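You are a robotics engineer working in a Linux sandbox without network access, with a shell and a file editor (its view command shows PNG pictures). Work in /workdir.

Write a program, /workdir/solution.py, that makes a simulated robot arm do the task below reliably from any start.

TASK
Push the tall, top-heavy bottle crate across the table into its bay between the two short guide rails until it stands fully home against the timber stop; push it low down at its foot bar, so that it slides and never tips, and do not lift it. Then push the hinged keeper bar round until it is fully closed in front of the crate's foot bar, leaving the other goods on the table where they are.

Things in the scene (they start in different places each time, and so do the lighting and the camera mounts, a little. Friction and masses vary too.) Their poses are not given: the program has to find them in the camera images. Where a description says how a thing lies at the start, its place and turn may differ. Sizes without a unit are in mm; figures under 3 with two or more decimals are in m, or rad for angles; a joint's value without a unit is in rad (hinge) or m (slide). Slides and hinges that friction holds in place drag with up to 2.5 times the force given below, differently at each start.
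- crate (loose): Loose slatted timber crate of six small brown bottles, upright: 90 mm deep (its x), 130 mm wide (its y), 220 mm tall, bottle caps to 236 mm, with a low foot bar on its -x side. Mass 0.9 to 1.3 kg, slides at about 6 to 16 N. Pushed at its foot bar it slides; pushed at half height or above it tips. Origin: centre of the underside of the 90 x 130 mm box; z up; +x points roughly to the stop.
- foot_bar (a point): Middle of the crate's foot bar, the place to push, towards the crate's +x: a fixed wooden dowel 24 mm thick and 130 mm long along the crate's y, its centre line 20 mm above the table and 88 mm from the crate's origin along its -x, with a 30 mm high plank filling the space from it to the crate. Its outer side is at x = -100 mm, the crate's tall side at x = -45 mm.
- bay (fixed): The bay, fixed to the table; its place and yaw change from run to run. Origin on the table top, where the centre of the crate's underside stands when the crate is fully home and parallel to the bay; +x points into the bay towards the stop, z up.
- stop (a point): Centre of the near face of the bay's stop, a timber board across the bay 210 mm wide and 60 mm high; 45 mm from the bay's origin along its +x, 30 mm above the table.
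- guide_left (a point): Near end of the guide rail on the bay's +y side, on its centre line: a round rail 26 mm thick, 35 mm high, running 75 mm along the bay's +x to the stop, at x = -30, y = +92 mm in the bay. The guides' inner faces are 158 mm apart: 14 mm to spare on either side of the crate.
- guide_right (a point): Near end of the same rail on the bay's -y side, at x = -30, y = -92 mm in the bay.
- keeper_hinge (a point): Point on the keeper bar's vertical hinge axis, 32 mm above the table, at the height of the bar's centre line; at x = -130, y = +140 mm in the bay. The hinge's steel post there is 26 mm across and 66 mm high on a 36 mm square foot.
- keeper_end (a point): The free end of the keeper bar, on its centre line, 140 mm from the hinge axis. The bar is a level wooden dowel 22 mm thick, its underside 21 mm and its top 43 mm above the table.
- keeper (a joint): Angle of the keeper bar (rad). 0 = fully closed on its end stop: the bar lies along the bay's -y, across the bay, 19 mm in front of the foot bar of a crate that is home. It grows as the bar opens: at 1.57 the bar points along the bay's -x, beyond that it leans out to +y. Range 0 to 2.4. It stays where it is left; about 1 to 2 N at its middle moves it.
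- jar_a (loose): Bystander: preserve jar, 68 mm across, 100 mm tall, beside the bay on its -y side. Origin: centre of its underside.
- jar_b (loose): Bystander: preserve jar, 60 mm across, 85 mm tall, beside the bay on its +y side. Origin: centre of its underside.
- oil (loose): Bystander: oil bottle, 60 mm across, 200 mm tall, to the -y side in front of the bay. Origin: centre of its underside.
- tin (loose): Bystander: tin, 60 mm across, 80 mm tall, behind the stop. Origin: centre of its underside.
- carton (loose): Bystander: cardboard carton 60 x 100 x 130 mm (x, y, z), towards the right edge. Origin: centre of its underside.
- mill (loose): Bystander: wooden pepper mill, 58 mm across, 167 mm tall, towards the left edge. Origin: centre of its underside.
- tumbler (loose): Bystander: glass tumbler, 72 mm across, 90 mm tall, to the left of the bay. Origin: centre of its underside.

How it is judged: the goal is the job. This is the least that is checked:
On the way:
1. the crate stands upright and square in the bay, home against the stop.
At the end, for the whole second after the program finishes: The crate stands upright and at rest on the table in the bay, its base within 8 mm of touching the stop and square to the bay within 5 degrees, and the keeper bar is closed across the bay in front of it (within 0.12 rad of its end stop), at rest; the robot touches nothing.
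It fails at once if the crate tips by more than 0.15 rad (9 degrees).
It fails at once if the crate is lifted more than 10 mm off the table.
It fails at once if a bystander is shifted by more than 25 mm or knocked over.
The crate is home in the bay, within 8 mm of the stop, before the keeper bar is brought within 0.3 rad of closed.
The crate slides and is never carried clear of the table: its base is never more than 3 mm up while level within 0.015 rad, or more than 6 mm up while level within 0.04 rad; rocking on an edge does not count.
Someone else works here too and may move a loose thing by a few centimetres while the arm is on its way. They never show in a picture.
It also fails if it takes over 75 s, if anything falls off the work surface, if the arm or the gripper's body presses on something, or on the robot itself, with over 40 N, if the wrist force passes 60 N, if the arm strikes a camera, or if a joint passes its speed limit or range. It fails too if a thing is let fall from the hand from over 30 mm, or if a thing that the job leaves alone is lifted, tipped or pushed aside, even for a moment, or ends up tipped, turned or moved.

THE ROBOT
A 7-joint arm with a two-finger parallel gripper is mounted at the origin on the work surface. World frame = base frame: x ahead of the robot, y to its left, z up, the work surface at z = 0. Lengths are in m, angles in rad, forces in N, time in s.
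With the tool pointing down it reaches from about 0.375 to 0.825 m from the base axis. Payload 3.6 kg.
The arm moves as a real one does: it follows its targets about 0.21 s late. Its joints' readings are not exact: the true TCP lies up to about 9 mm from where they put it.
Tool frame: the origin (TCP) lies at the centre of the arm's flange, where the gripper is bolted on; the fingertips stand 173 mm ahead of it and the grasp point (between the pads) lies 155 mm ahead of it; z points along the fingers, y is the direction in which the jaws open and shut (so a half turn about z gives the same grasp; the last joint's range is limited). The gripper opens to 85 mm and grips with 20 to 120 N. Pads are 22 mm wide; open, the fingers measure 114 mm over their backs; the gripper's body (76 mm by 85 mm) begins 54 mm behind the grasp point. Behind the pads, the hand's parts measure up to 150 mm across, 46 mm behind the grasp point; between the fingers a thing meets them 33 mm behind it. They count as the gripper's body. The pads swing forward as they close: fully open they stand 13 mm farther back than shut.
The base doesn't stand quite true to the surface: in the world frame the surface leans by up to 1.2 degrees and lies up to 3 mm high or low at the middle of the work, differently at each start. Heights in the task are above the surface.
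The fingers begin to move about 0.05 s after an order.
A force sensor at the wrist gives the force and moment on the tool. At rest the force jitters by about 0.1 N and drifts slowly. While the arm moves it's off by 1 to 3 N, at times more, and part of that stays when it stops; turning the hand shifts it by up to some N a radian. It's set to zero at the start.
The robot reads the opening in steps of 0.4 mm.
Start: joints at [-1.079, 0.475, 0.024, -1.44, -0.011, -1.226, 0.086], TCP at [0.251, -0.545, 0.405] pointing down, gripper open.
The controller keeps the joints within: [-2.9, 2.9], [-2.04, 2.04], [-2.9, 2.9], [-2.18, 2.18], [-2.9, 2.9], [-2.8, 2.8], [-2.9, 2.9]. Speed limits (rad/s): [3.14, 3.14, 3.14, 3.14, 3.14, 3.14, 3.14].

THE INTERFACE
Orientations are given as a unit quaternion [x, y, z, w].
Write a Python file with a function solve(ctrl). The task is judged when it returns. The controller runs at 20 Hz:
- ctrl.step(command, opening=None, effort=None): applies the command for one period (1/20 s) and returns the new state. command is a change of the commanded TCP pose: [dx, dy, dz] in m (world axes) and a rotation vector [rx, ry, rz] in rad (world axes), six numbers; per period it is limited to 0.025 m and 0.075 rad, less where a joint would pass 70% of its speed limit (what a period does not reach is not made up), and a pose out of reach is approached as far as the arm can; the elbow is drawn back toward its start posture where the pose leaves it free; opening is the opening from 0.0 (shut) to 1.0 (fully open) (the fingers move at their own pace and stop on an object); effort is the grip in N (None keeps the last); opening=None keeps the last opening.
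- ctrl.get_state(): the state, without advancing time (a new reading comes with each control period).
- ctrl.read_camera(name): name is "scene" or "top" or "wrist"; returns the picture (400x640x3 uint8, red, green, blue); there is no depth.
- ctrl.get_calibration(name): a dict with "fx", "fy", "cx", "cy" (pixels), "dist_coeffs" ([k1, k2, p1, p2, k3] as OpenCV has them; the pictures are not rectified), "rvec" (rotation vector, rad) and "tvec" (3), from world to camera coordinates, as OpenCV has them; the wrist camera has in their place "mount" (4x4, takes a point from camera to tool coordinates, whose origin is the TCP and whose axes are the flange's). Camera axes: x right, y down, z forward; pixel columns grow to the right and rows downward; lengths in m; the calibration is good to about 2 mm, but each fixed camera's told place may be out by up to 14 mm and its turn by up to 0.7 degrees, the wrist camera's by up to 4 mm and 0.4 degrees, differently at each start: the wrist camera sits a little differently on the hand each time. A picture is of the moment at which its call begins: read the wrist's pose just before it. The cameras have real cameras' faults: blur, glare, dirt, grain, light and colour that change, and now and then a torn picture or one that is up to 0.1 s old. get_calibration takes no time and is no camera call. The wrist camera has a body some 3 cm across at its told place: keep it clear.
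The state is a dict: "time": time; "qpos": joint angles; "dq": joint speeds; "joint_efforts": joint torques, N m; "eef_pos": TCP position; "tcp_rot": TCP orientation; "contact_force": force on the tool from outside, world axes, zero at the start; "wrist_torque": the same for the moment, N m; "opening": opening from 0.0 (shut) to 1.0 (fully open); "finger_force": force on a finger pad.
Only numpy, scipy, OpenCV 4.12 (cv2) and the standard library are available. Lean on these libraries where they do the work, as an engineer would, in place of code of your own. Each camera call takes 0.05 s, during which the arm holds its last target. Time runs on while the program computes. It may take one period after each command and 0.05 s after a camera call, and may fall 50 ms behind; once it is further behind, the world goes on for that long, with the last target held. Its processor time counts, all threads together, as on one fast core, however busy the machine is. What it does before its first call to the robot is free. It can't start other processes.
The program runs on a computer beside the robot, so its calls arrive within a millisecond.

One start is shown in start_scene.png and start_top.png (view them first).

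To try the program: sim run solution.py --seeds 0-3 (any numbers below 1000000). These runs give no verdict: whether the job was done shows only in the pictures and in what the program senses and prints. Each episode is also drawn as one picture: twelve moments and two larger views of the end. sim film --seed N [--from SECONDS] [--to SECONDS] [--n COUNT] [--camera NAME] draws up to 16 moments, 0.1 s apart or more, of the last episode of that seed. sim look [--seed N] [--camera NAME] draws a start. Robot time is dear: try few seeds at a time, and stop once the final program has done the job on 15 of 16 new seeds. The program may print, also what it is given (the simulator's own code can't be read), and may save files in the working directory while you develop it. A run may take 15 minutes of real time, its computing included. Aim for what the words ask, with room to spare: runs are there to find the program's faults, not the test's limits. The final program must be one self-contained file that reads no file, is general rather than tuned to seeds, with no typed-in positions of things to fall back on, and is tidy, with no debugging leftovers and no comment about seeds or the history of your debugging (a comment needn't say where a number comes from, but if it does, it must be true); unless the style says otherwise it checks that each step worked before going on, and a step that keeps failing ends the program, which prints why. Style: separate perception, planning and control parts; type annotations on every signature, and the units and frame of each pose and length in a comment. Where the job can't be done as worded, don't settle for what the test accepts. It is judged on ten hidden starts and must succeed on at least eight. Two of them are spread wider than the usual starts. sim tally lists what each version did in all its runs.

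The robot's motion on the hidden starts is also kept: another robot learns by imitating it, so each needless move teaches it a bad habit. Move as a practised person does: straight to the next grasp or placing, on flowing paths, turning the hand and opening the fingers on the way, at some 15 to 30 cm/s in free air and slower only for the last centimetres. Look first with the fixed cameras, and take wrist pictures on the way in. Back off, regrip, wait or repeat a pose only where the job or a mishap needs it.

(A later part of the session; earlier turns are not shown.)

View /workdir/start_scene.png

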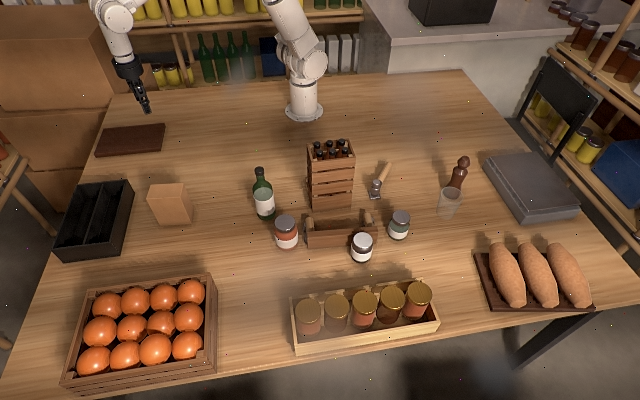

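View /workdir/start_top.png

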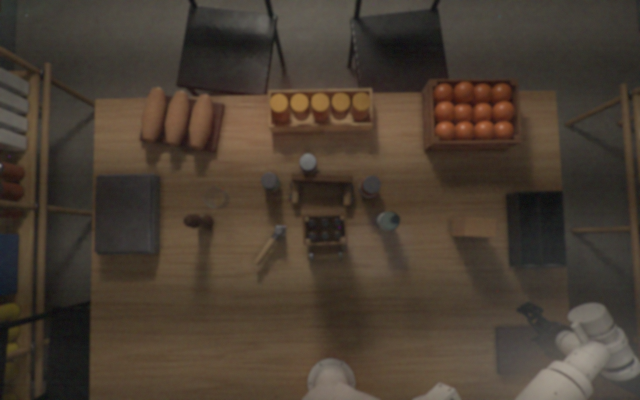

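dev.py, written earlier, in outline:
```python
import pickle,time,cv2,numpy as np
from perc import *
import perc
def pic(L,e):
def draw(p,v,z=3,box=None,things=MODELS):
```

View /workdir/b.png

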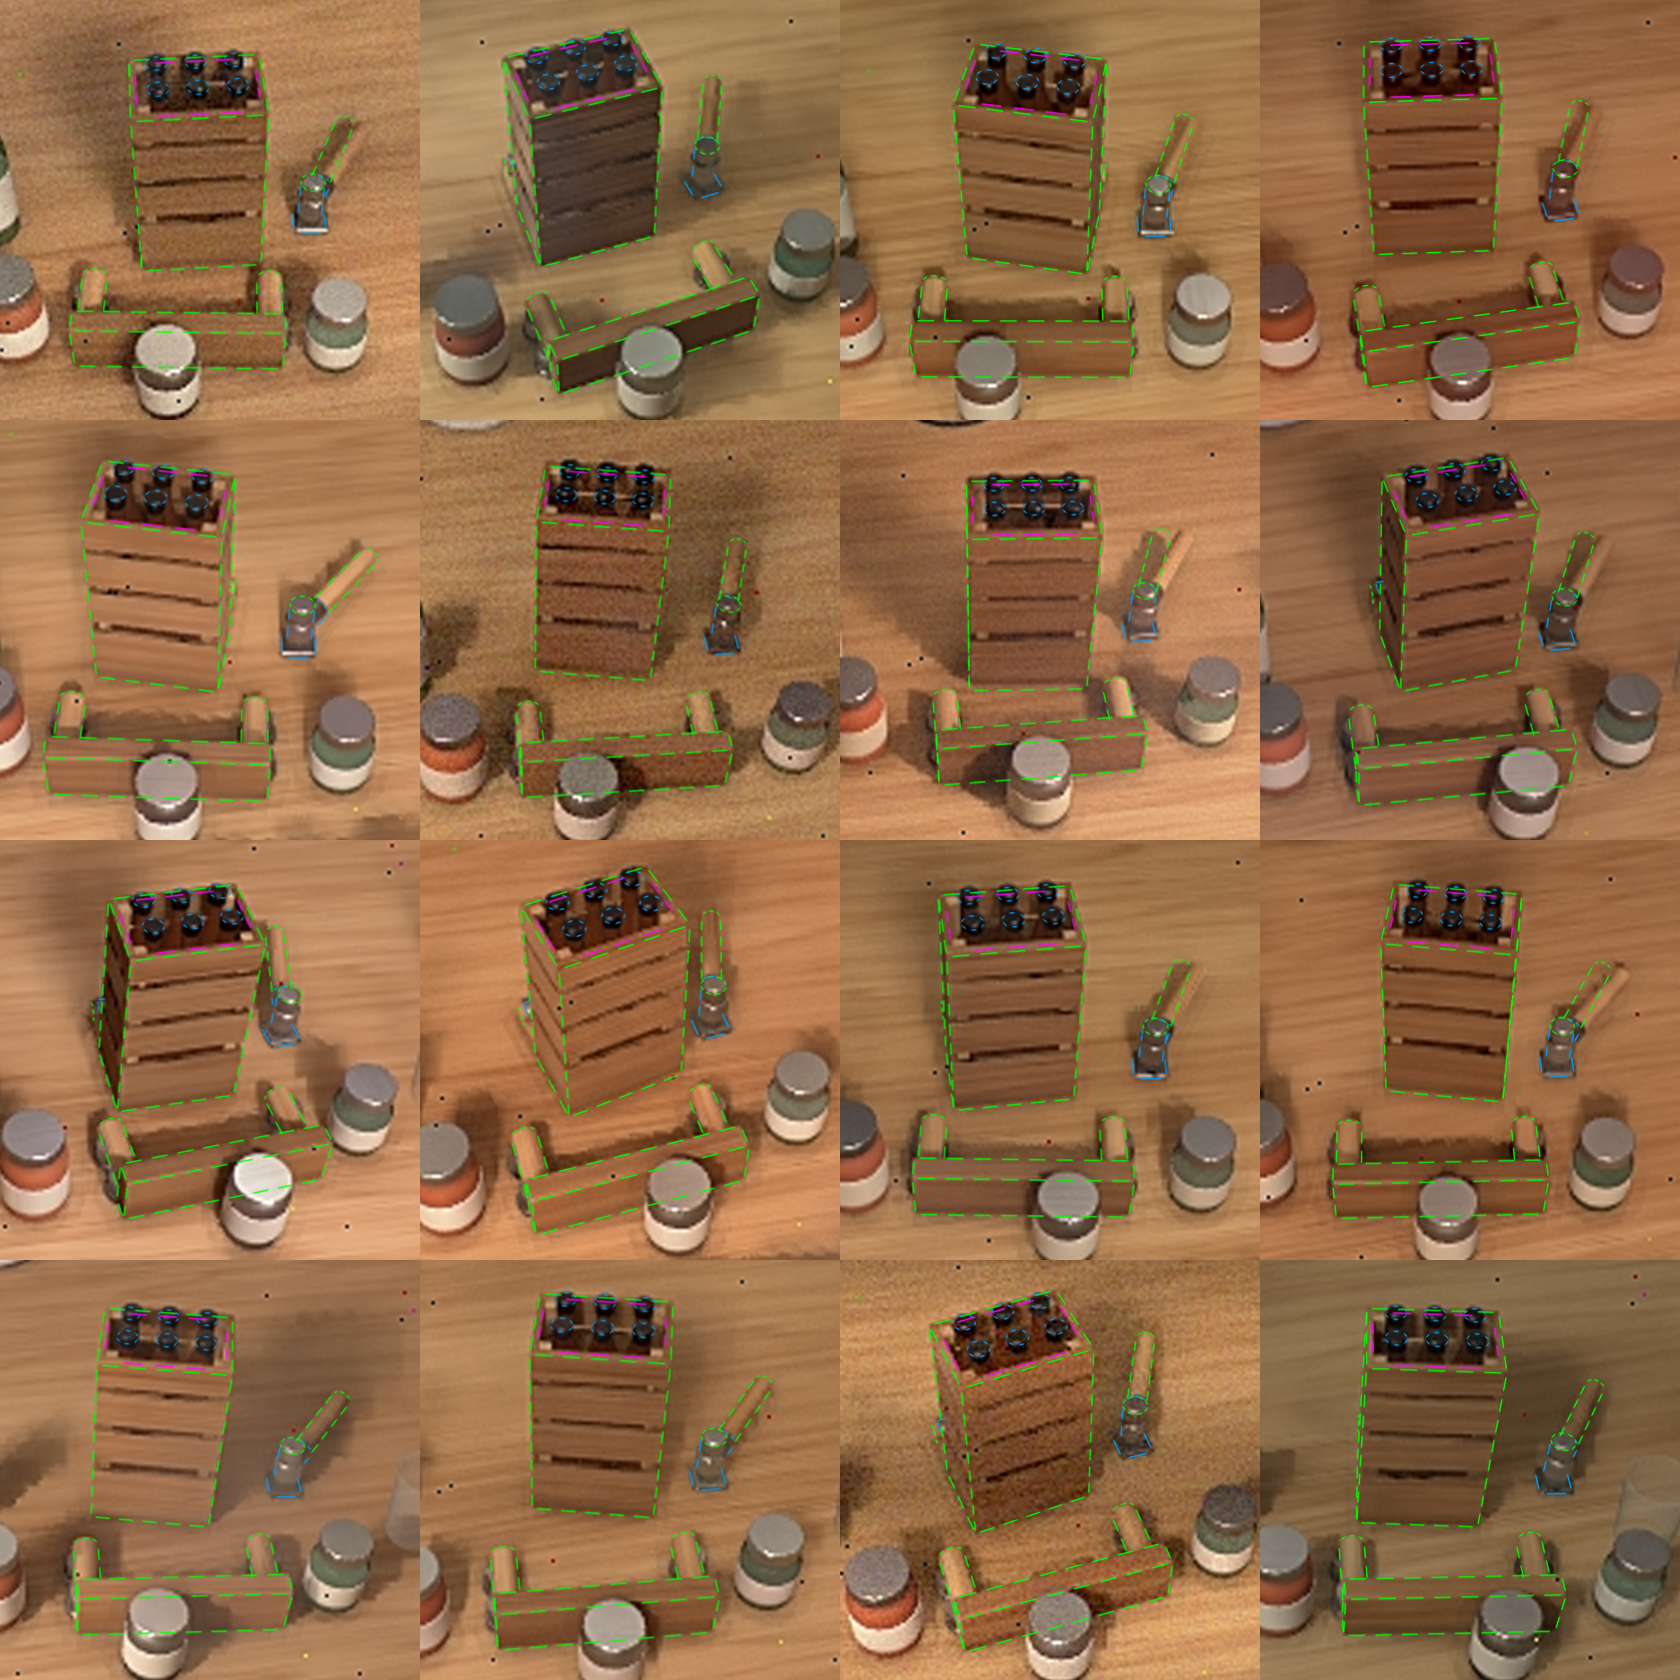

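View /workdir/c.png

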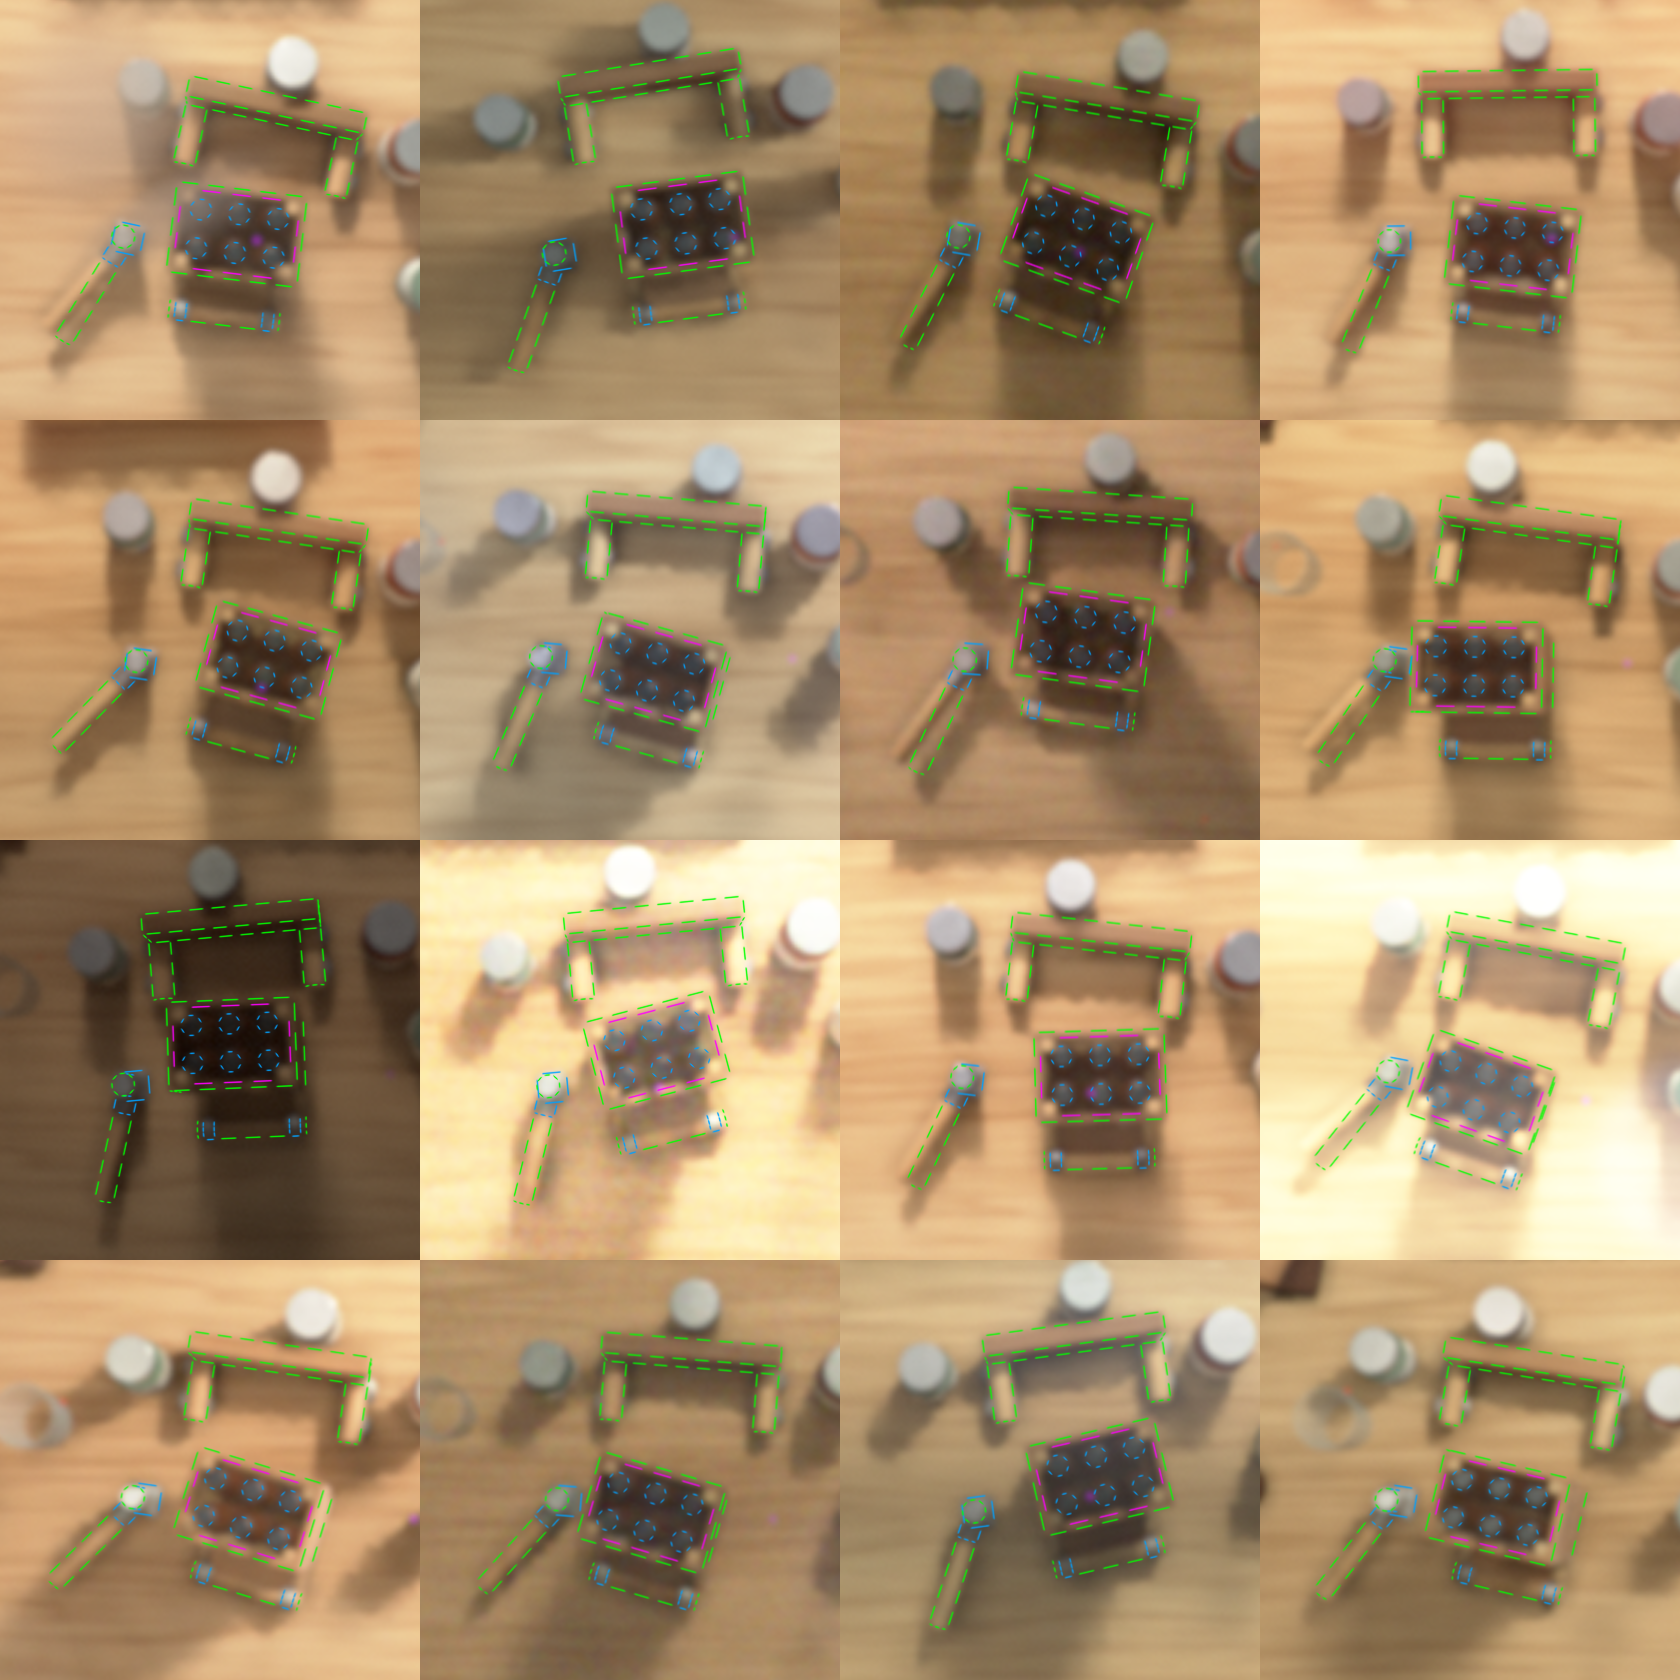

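```bash
cd /workdir; export OPENBLAS_NUM_THREADS=1; cat > dev2.py <<'E'
from dev import *
acc=[];prof=[]
for i in range(17):
    L=pickle.load(open(f'f/{i}.pkl','rb'))
    sc,tp=pic(L,L['img'][0]),pic(L,L['img'][1]); v,C=survey(tp,sc)
    Z,Y=np.meshgrid(np.arange(.24,-.02,-.0005),np.arange(-.08,.08,.0005),indexing='ij')
    uv=project(sc,'crate',np.stack([0*Z+.045,Y,Z],-1),v).astype('f4')
    acc.append(cv2.remap(sc.im,uv,None,cv2.INTER_CUBIC))
m=np.mean(acc,0);pr=m[:,90:230].mean((1,2));print([(240-k,int(x)) for k,x in enumerate(pr[::2])])
T=[]
for f in('d/p0.pkl','d/p1.pkl'):
    L=pickle.load(open(f,'rb'));sc,tp=pic(L,L['img'][0]),pic(L,L['img'][1]); v,C=survey(tp,sc)
    for e in [e for e in L['img'] if e[0]=='wrist'][1:8]:
        p=pic(L,e);w=v;out=[]
        for t in('crate','bay'):
            w,s=search(p,t,w,(.02,.02),.002,np.arange(-.04,.041,.02));
        w,s=search(p,'keeper',w,(0,0),.002,np.arange(-.3,.3,.02));
        C2=C.copy();C2[KEEPER,KEEPER]=1; 
        for r in(5,3,2): w,C3=adjust([match(p,t,w,r) for t in MODELS],w,v,C2)
        print(w[:10]-v[:10],w[22:28])
        T.append(draw(p,w,2,(640,560)))
cv2.imwrite('a.png',np.vstack([np.hstack([T[k] for k in ks]) for ks in((1,2,3),(5,6,7),(8,9,10))])[...,::-1])
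E
python3 dev2.py | grep -v top
```

View /workdir/a.png

```text
[(240, 36), (239, 36), (238, 36), (237, 35), (236, 34), (235, 34), (234, 35), (233, 38), (232, 43), (231, 50), (230, 58), (229, 66), (228, 75), (227, 82), (226, 89), (225, 93), (224, 96), (223, 96), (222, 96), (221, 95), (220, 94), (219, 93), (218, 92), (217, 92), (216, 91), (215, 91), (214, 91), (213, 91), (212, 91), (211, 92), (210, 92), (209, 92), (208, 92), (207, 92), (206, 92), (205, 91), (204, 91), (203, 90), (202, 90), (201, 91), (200, 92), (199, 93), (198, 93), (197, 94), (196, 93), (195, 92), (194, 89), (193, 85), (192, 80), (191, 74), (190, 69), (189, 65), (188, 62), (187, 61), (186, 62), (185, 64), (184, 68), (183, 73), (182, 78), (181, 83), (180, 87), (179, 91), (178, 94), (177, 96), (176, 96), (175, 96), (174, 95), (173, 95), (172, 94), (171, 93), (170, 92), (169, 92), (168, 91), (167, 91), (166, 92), (165, 92), (164, 92), (163, 92), (162, 92), (161, 92), (160, 91), (159, 91), (158, 91), (157, 91), (156, 92), (155, 92), (154, 92), (153, 92), (152, 92), (151, 92), (150, 92), (149, 92), (148, 93), (147, 93), (146, 94), (145, 93), (144, 91), (143, 87), (142, 82), (141, 76), (140, 69), (139, 64), (138, 59), (137, 56), (136, 54), (135, 55), (134, 58), (133, 63), (132, 69), (131, 75), (130, 80), (129, 84), (128, 88), (127, 90), (126, 92), (125, 93), (124, 93), (123, 93), (122, 93), (121, 92), (120, 92), (119, 92), (118, 92), (117, 91), (116, 91), (115, 90), (114, 90), (113, 90), (112, 91), (111, 91), (110, 91), (109, 91), (108, 91), (107, 90), (106, 90), (105, 90), (104, 90), (103, 89), (102, 89), (101, 89), (100, 89), (99, 89), (98, 89), (97, 90), (96, 90), (95, 91), (94, 92), (93, 92), (92, 90), (91, 88), (90, 84), (89, 78), (88, 71), (87, 63), (86, 55), (85, 48), (84, 42), (83, 39), (82, 38), (81, 39), (80, 43), (79, 47), (78, 53), (77, 59), (76, 64), (75, 68), (74, 73), (73, 77), (72, 80), (71, 84), (70, 87), (69, 89), (68, 90), (67, 91), (66, 91), (65, 90), (64, 89), (63, 88), (62, 88), (61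, 87), (60, 87), (59, 87), (58, 87), (57, 87), (56, 87), (55, 87), (54, 88), (53, 88), (52, 88), (51, 88), (50, 88), (49, 88), (48, 88), (47, 88), (46, 88), (45, 88), (44, 88), (43, 87), (42, 87), (41, 87), (40, 87), (39, 87), (38, 87), (37, 87), (36, 87), (35, 87), (34, 88), (33, 88), (32, 87), (31, 87), (30, 87), (29, 86), (28, 86), (27, 86), (26, 85), (25, 85), (24, 85), (23, 85), (22, 85), (21, 84), (20, 84), (19, 83), (18, 83), (17, 82), (16, 81), (15, 79), (14, 78), (13, 77), (12, 76), (11, 75), (10, 74), (9, 73), (8, 73), (7, 73), (6, 73), (5, 74), (4, 76), (3, 78), (2, 81), (1, 84), (0, 87), (-1, 90), (-2, 92), (-3, 93), (-4, 95), (-5, 96), (-6, 97), (-7, 97), (-8, 98), (-9, 99), (-10, 99), (-11, 100), (-12, 101), (-13, 102), (-14, 103), (-15, 103), (-16, 104), (-17, 105), (-18, 106), (-19, 107)]
[-0.005  0.002  0.002 -0.004  0.002  0.001  0.     0.     0.002 -0.003] [-0.001  0.001 -0.002 -0.     0.     0.001]
[-0.004 -0.002  0.003 -0.004 -0.003 -0.     0.161  0.003  0.001 -0.006] [-0.003 -0.003  0.001  0.     0.001  0.001]
[-0.005 -0.005  0.003 -0.005 -0.005  0.002  0.165  0.     0.002 -0.004] [-0.004 -0.001 -0.     0.     0.     0.001]
[-0.003 -0.006  0.001 -0.003 -0.006  0.     0.17  -0.    -0.    -0.002] [ 0.    -0.001  0.001  0.001  0.     0.   ]
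[-0.004  0.003 -0.005 -0.003  0.003  0.     0.095  0.004  0.001 -0.002] [-0.001 -0.002 -0.001  0.    -0.     0.   ]
[-0.006 -0.003  0.002 -0.006 -0.003  0.003  0.154  0.001  0.003 -0.003] [-0.002 -0.001 -0.003  0.     0.     0.001]
[-0.006 -0.004  0.001 -0.005 -0.003  0.002  0.199  0.     0.004 -0.001] [-0.001 -0.001 -0.002  0.     0.     0.   ]
[-0.003 -0.003  0.001 -0.003 -0.003 -0.002  0.152  0.001  0.002 -0.001] [-0.002 -0.001  0.001  0.    -0.     0.   ]
[ 0.001 -0.001  0.002  0.001 -0.001 -0.     0.172 -0.001 -0.002 -0.002] [ 0.001 -0.001 -0.     0.    -0.     0.   ]
[ 0.003 -0.006  0.003  0.003 -0.006  0.002  0.18  -0.002 -0.002 -0.003] [ 0.    -0.    -0.    -0.    -0.     0.001]
[ 0.004 -0.007  0.002  0.004 -0.006  0.002  0.195 -0.002 -0.003 -0.004] [ 0.    -0.    -0.    -0.    -0.     0.001]
```

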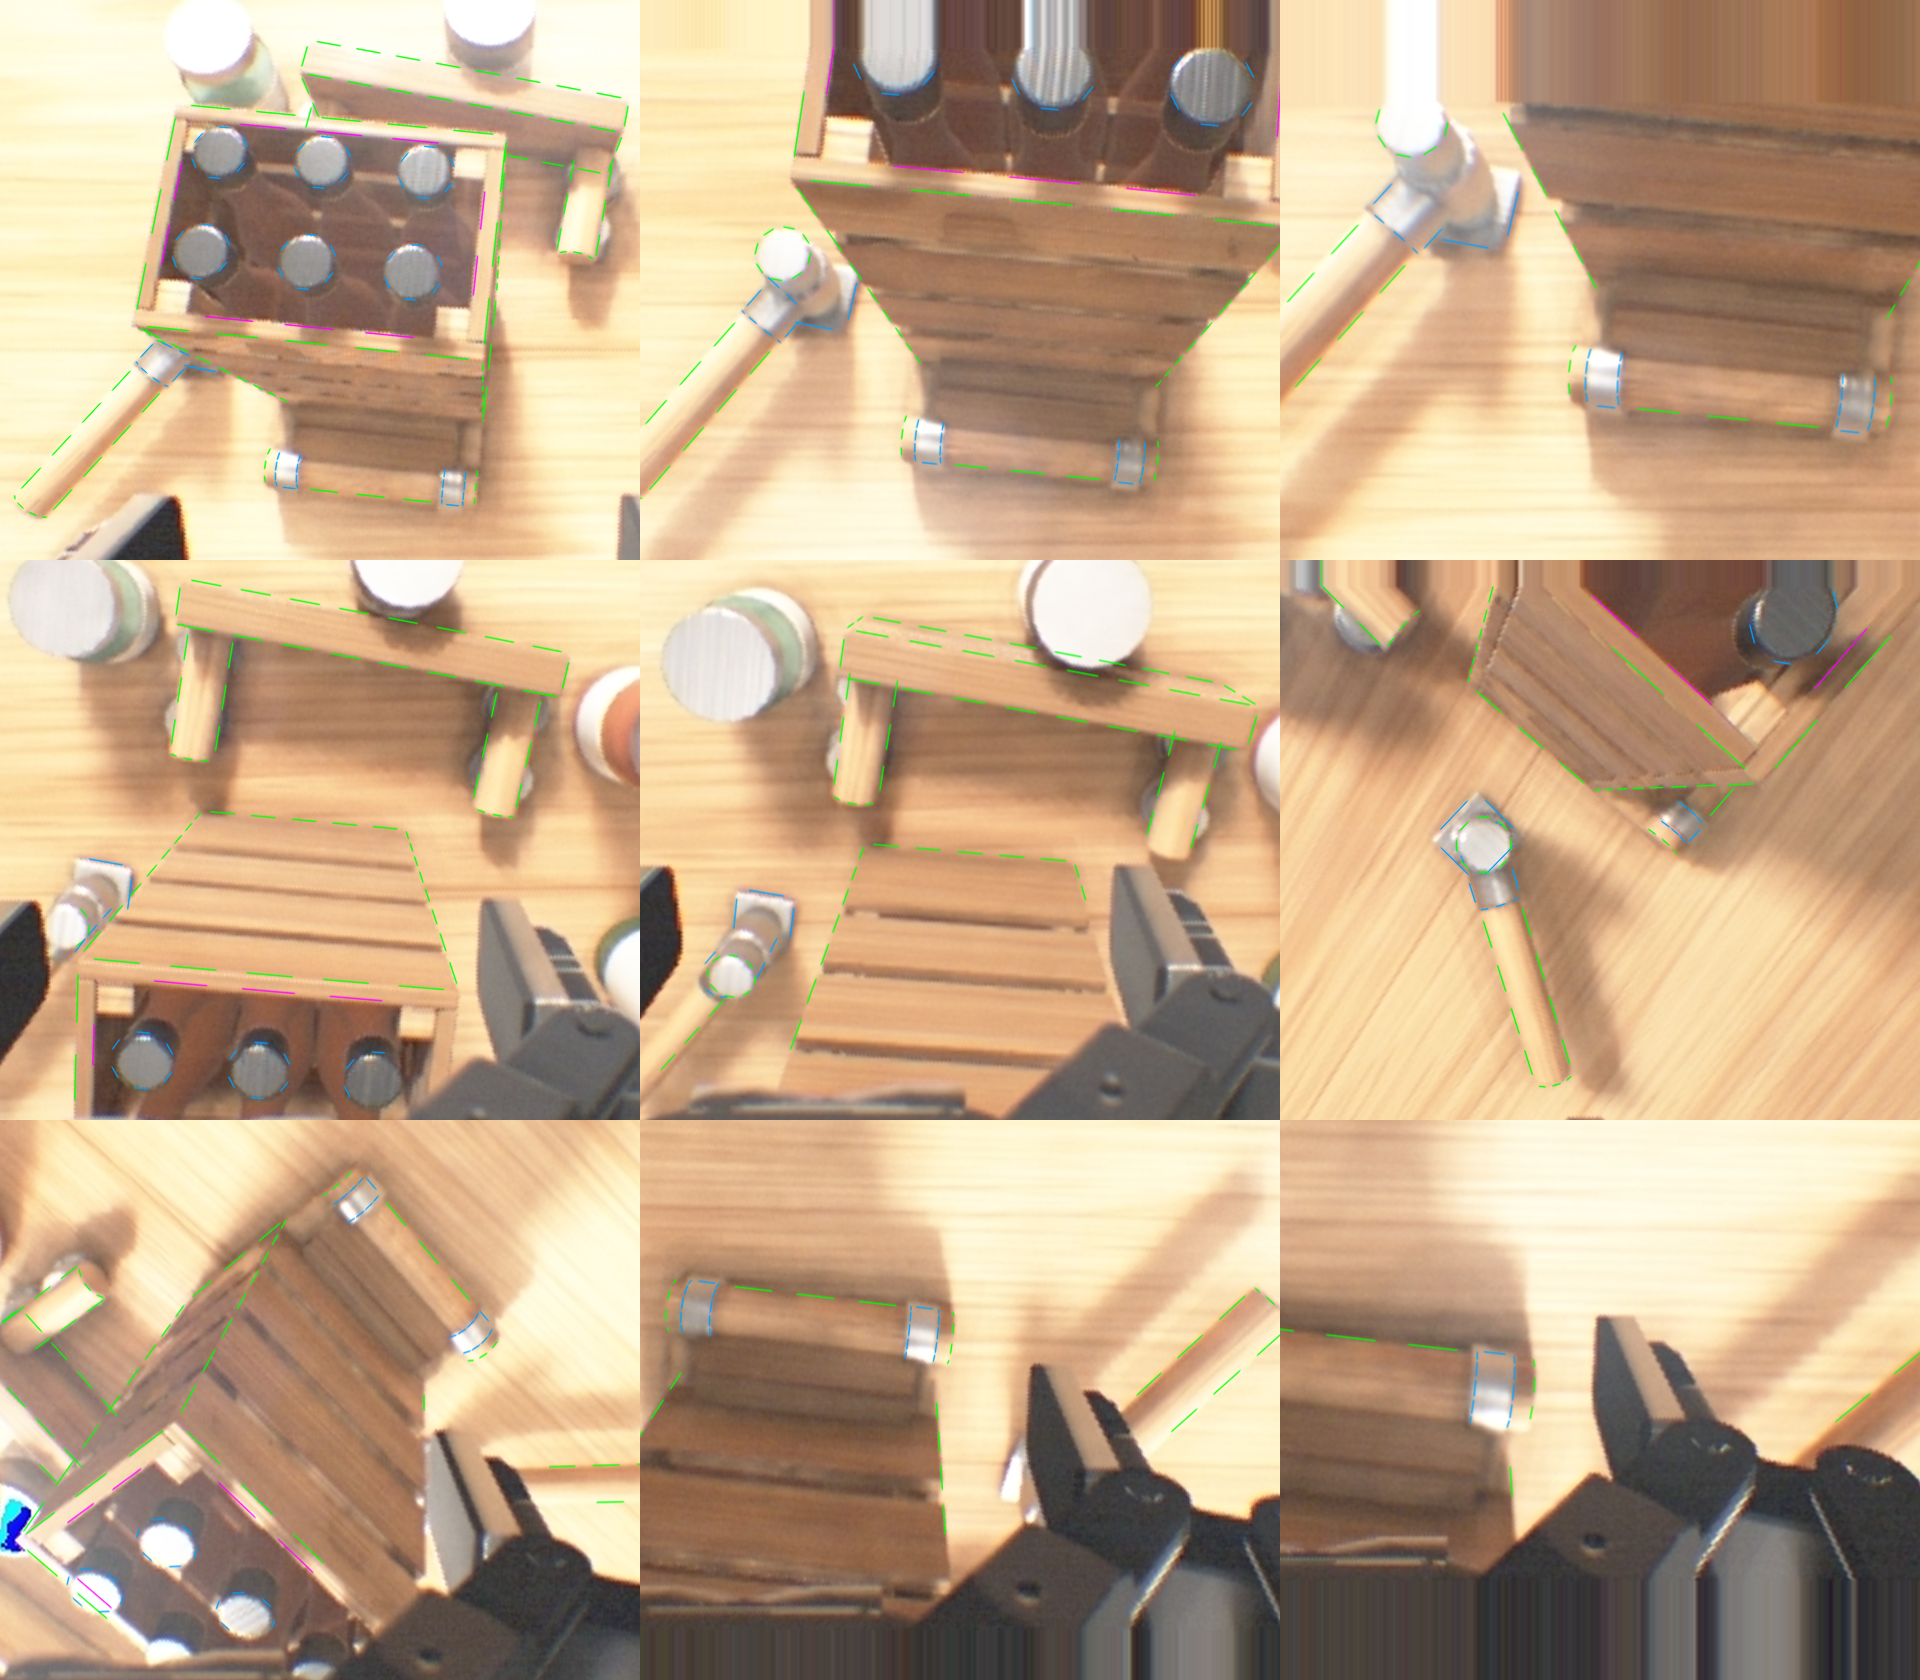

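```bash
cd /workdir; export OPENBLAS_NUM_THREADS=1; cat > dev3.py <<'E'
from dev import *
rows=[]
for i in range(17):
    L=pickle.load(open(f'f/{i}.pkl','rb'))
    sc,tp=pic(L,L['img'][0]),pic(L,L['img'][1]); v,C=survey(tp,sc)
    v[KEEPER]=0; r=[]
    Rr,A=np.meshgrid(np.arange(.05,.135,.002),np.arange(1.4,2.7,.005),indexing='ij')
    for p in(sc,tp):
        uv=project(p,'keeper',np.stack([-Rr*np.sin(A),-Rr*np.cos(A),0*A+.032],-1),v).astype('f4')
        im=cv2.resize(cv2.remap(p.im,uv,None,cv2.INTER_CUBIC),(260,90))
        f=cv2.remap(p.features,uv,None,cv2.INTER_CUBIC)[10:].mean(0);f-=np.median(f,0)
        pl=np.full((90,260,3),255,'u1')
        for k,c in((0,(0,0,0)),(1,(255,0,0))): cv2.polylines(pl,[np.c_[np.arange(260),45-f[:,k]*120].astype('i4')],False,c)
        r+=[im,pl]
    rows.append(np.hstack(r))
cv2.imwrite('a.png',np.vstack(rows)[...,::-1])
E
python3 dev3.py >/dev/null
```

View /workdir/a.png

```text
Traceback (most recent call last):
  File "/workdir/dev3.py", line 13, in <module>
    for k,c in((0,(0,0,0)),(1,(255,0,0))): cv2.polylines(pl,[np.c_[np.arange(260),45-f[:,k]*120].astype('i4')],False,c)
                                                             ~~~~~^^^^^^^^^^^^^^^^^^^^^^^^^^^^^^
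ValueError: all the input array dimensions except for the concatenation axis must match exactly, but along dimension 0, the array at index 0 has size 260 and the array at index 1 has size 261
```

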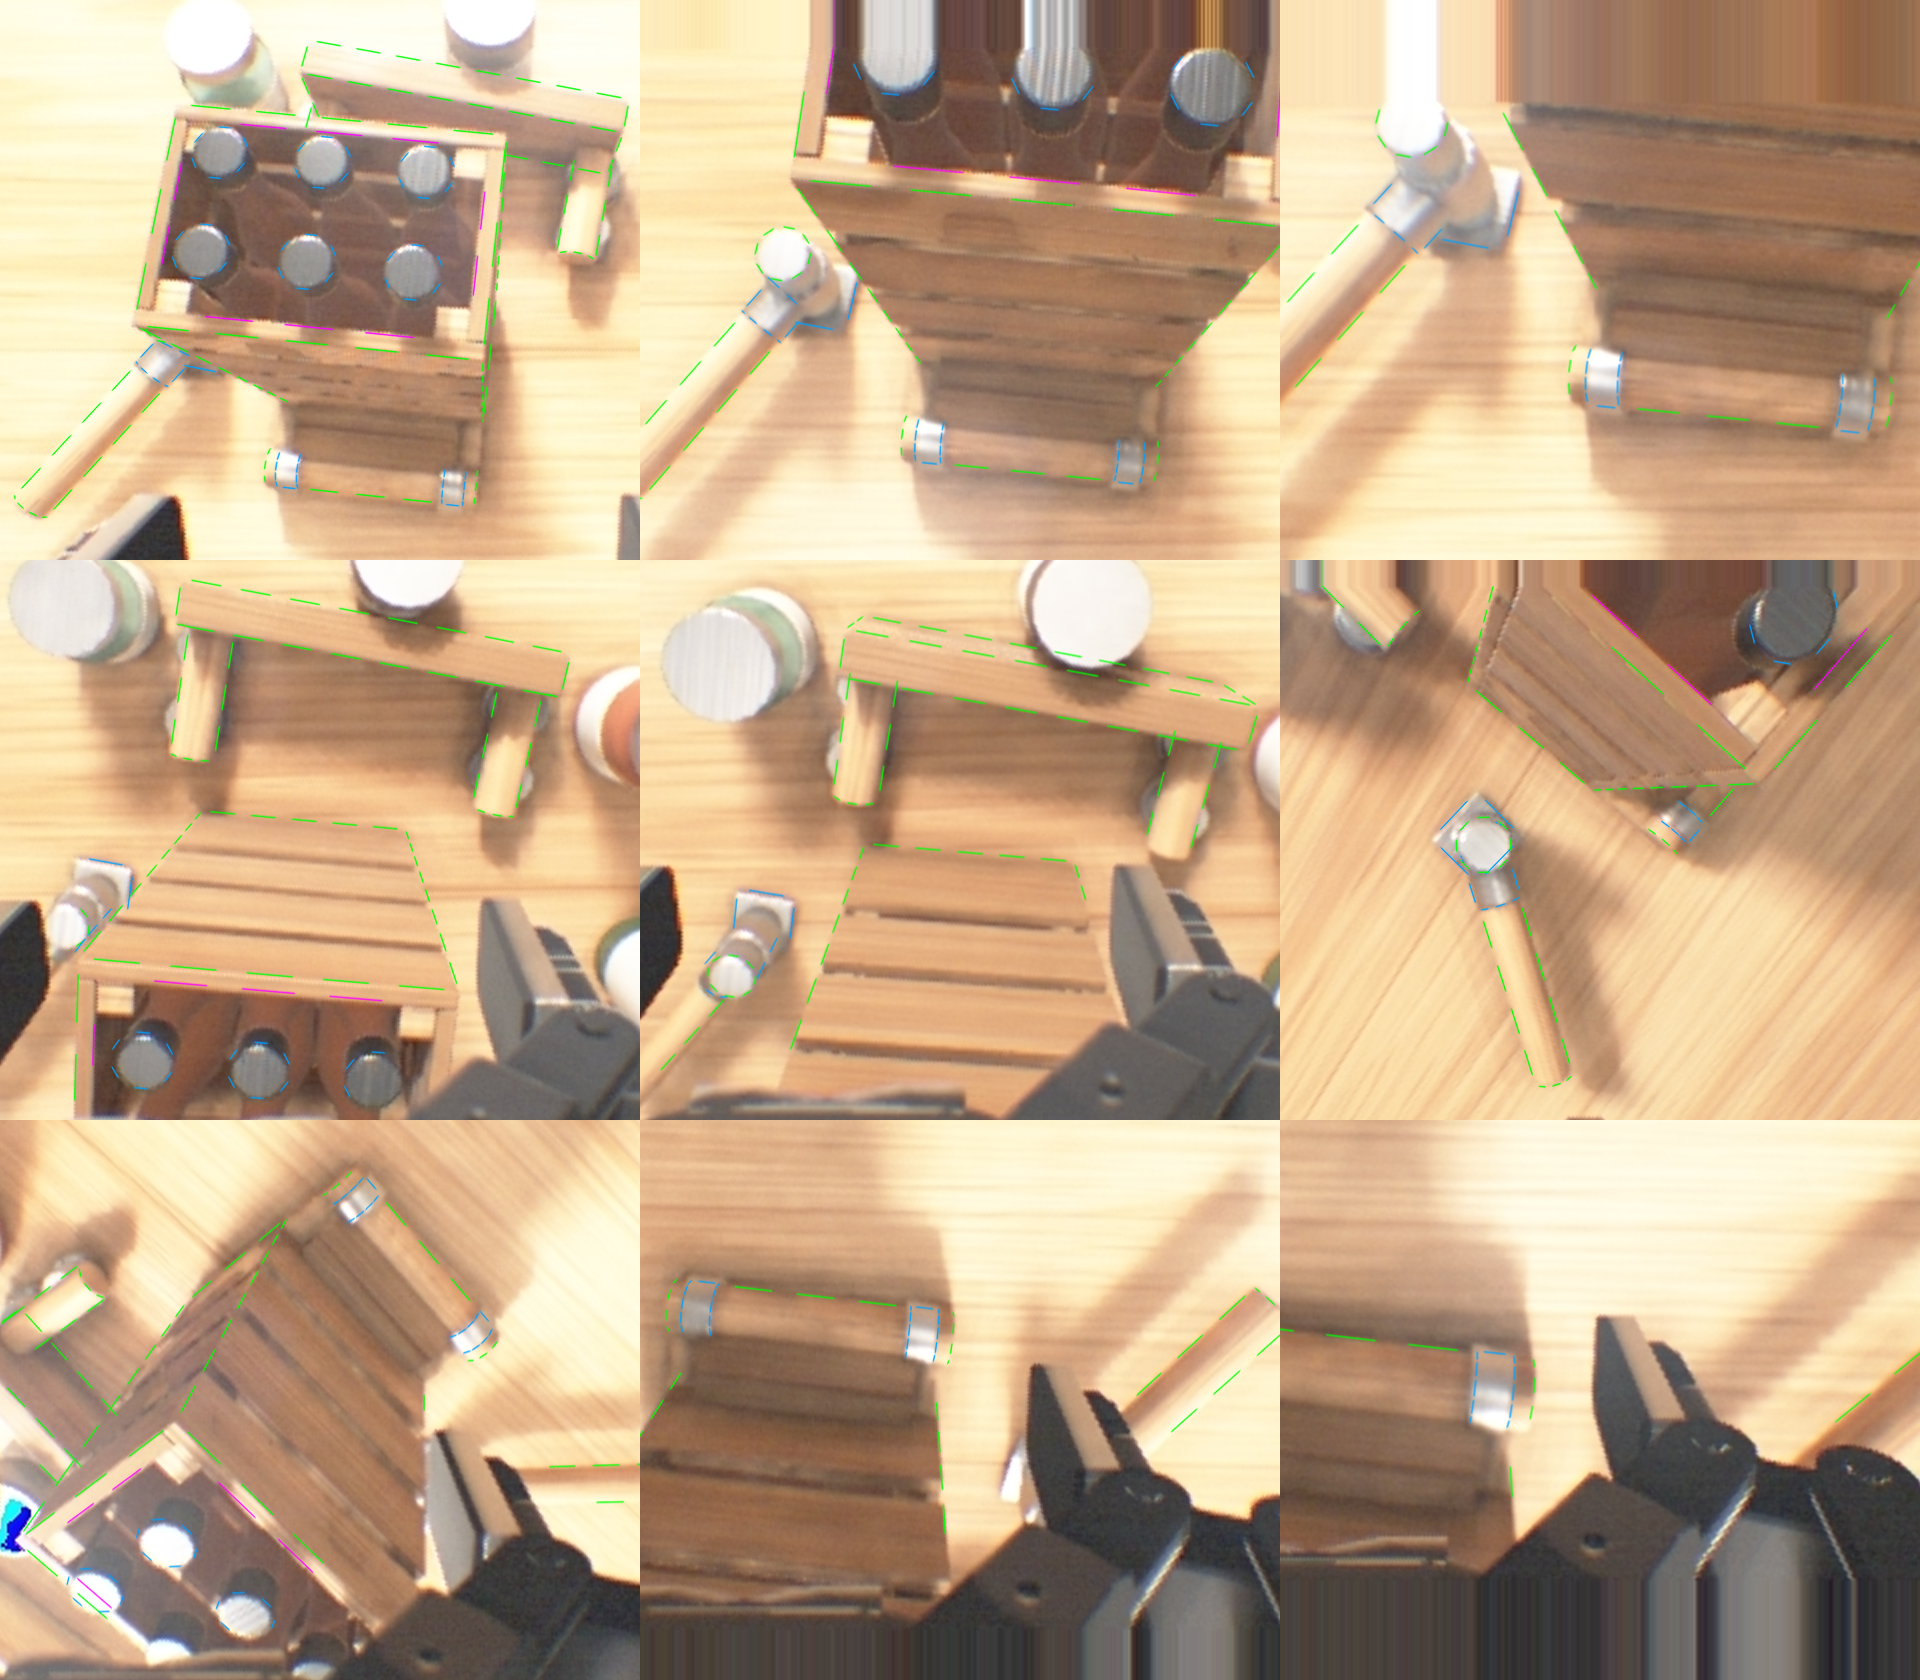

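```bash
cd /workdir; export OPENBLAS_NUM_THREADS=1; sed -i 's/np.arange(1.4,2.7,.005)/1.4+np.arange(260)*.005/' dev3.py; python3 dev3.py >/dev/null
```

View /workdir/a.png

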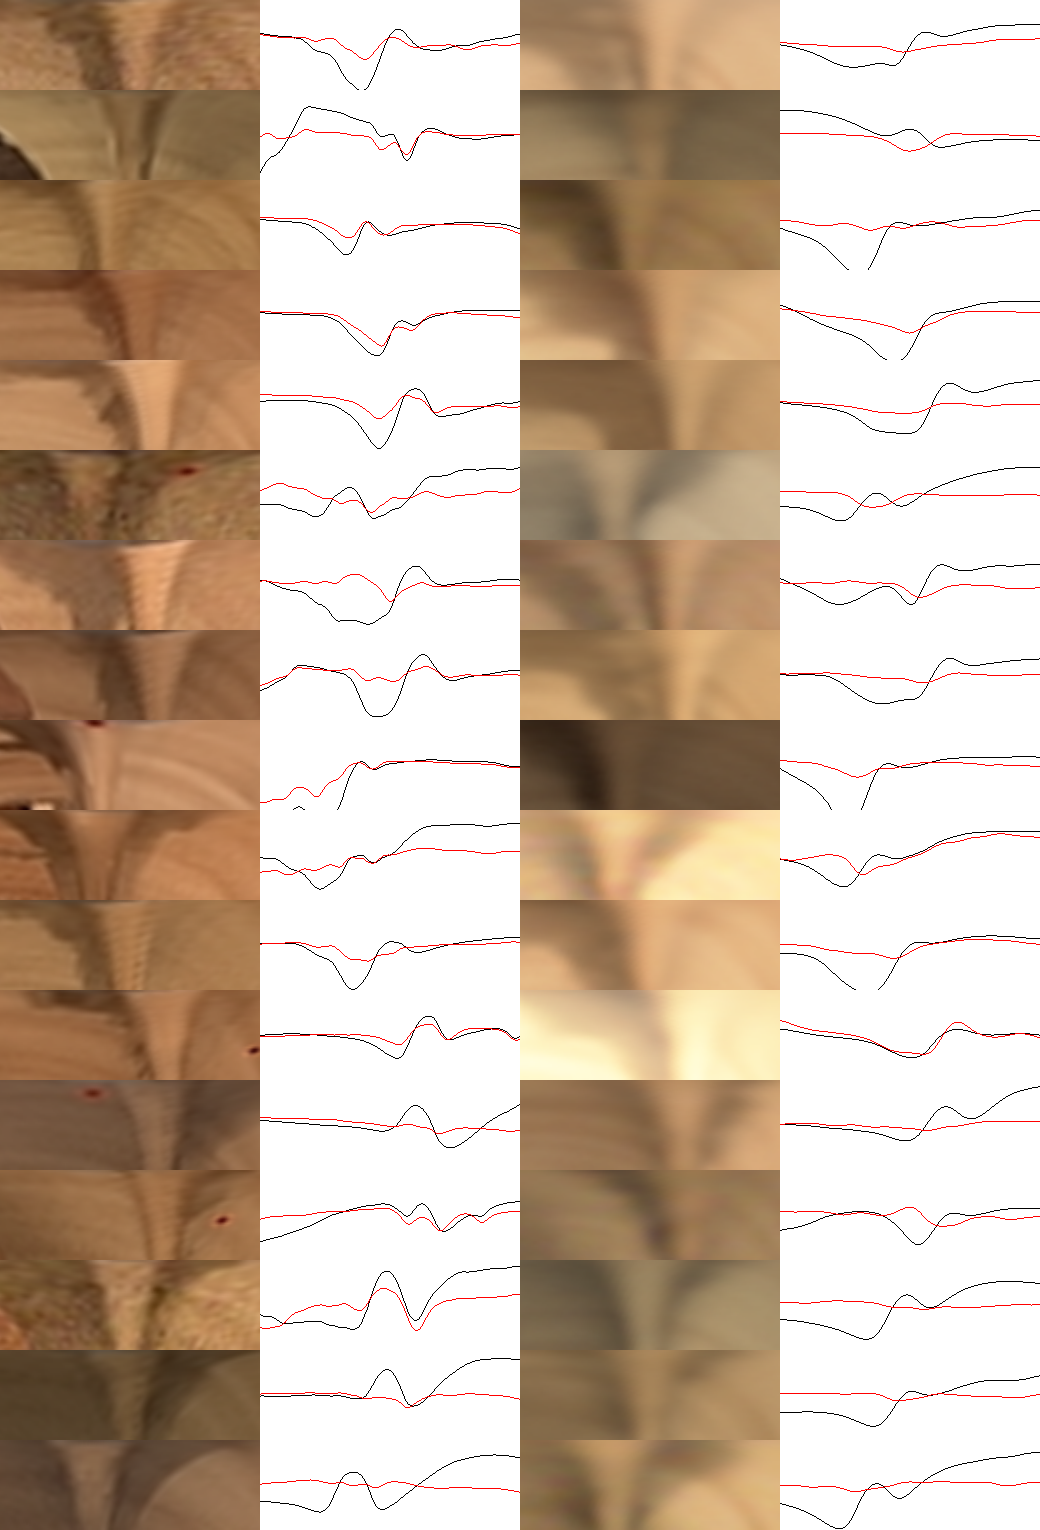

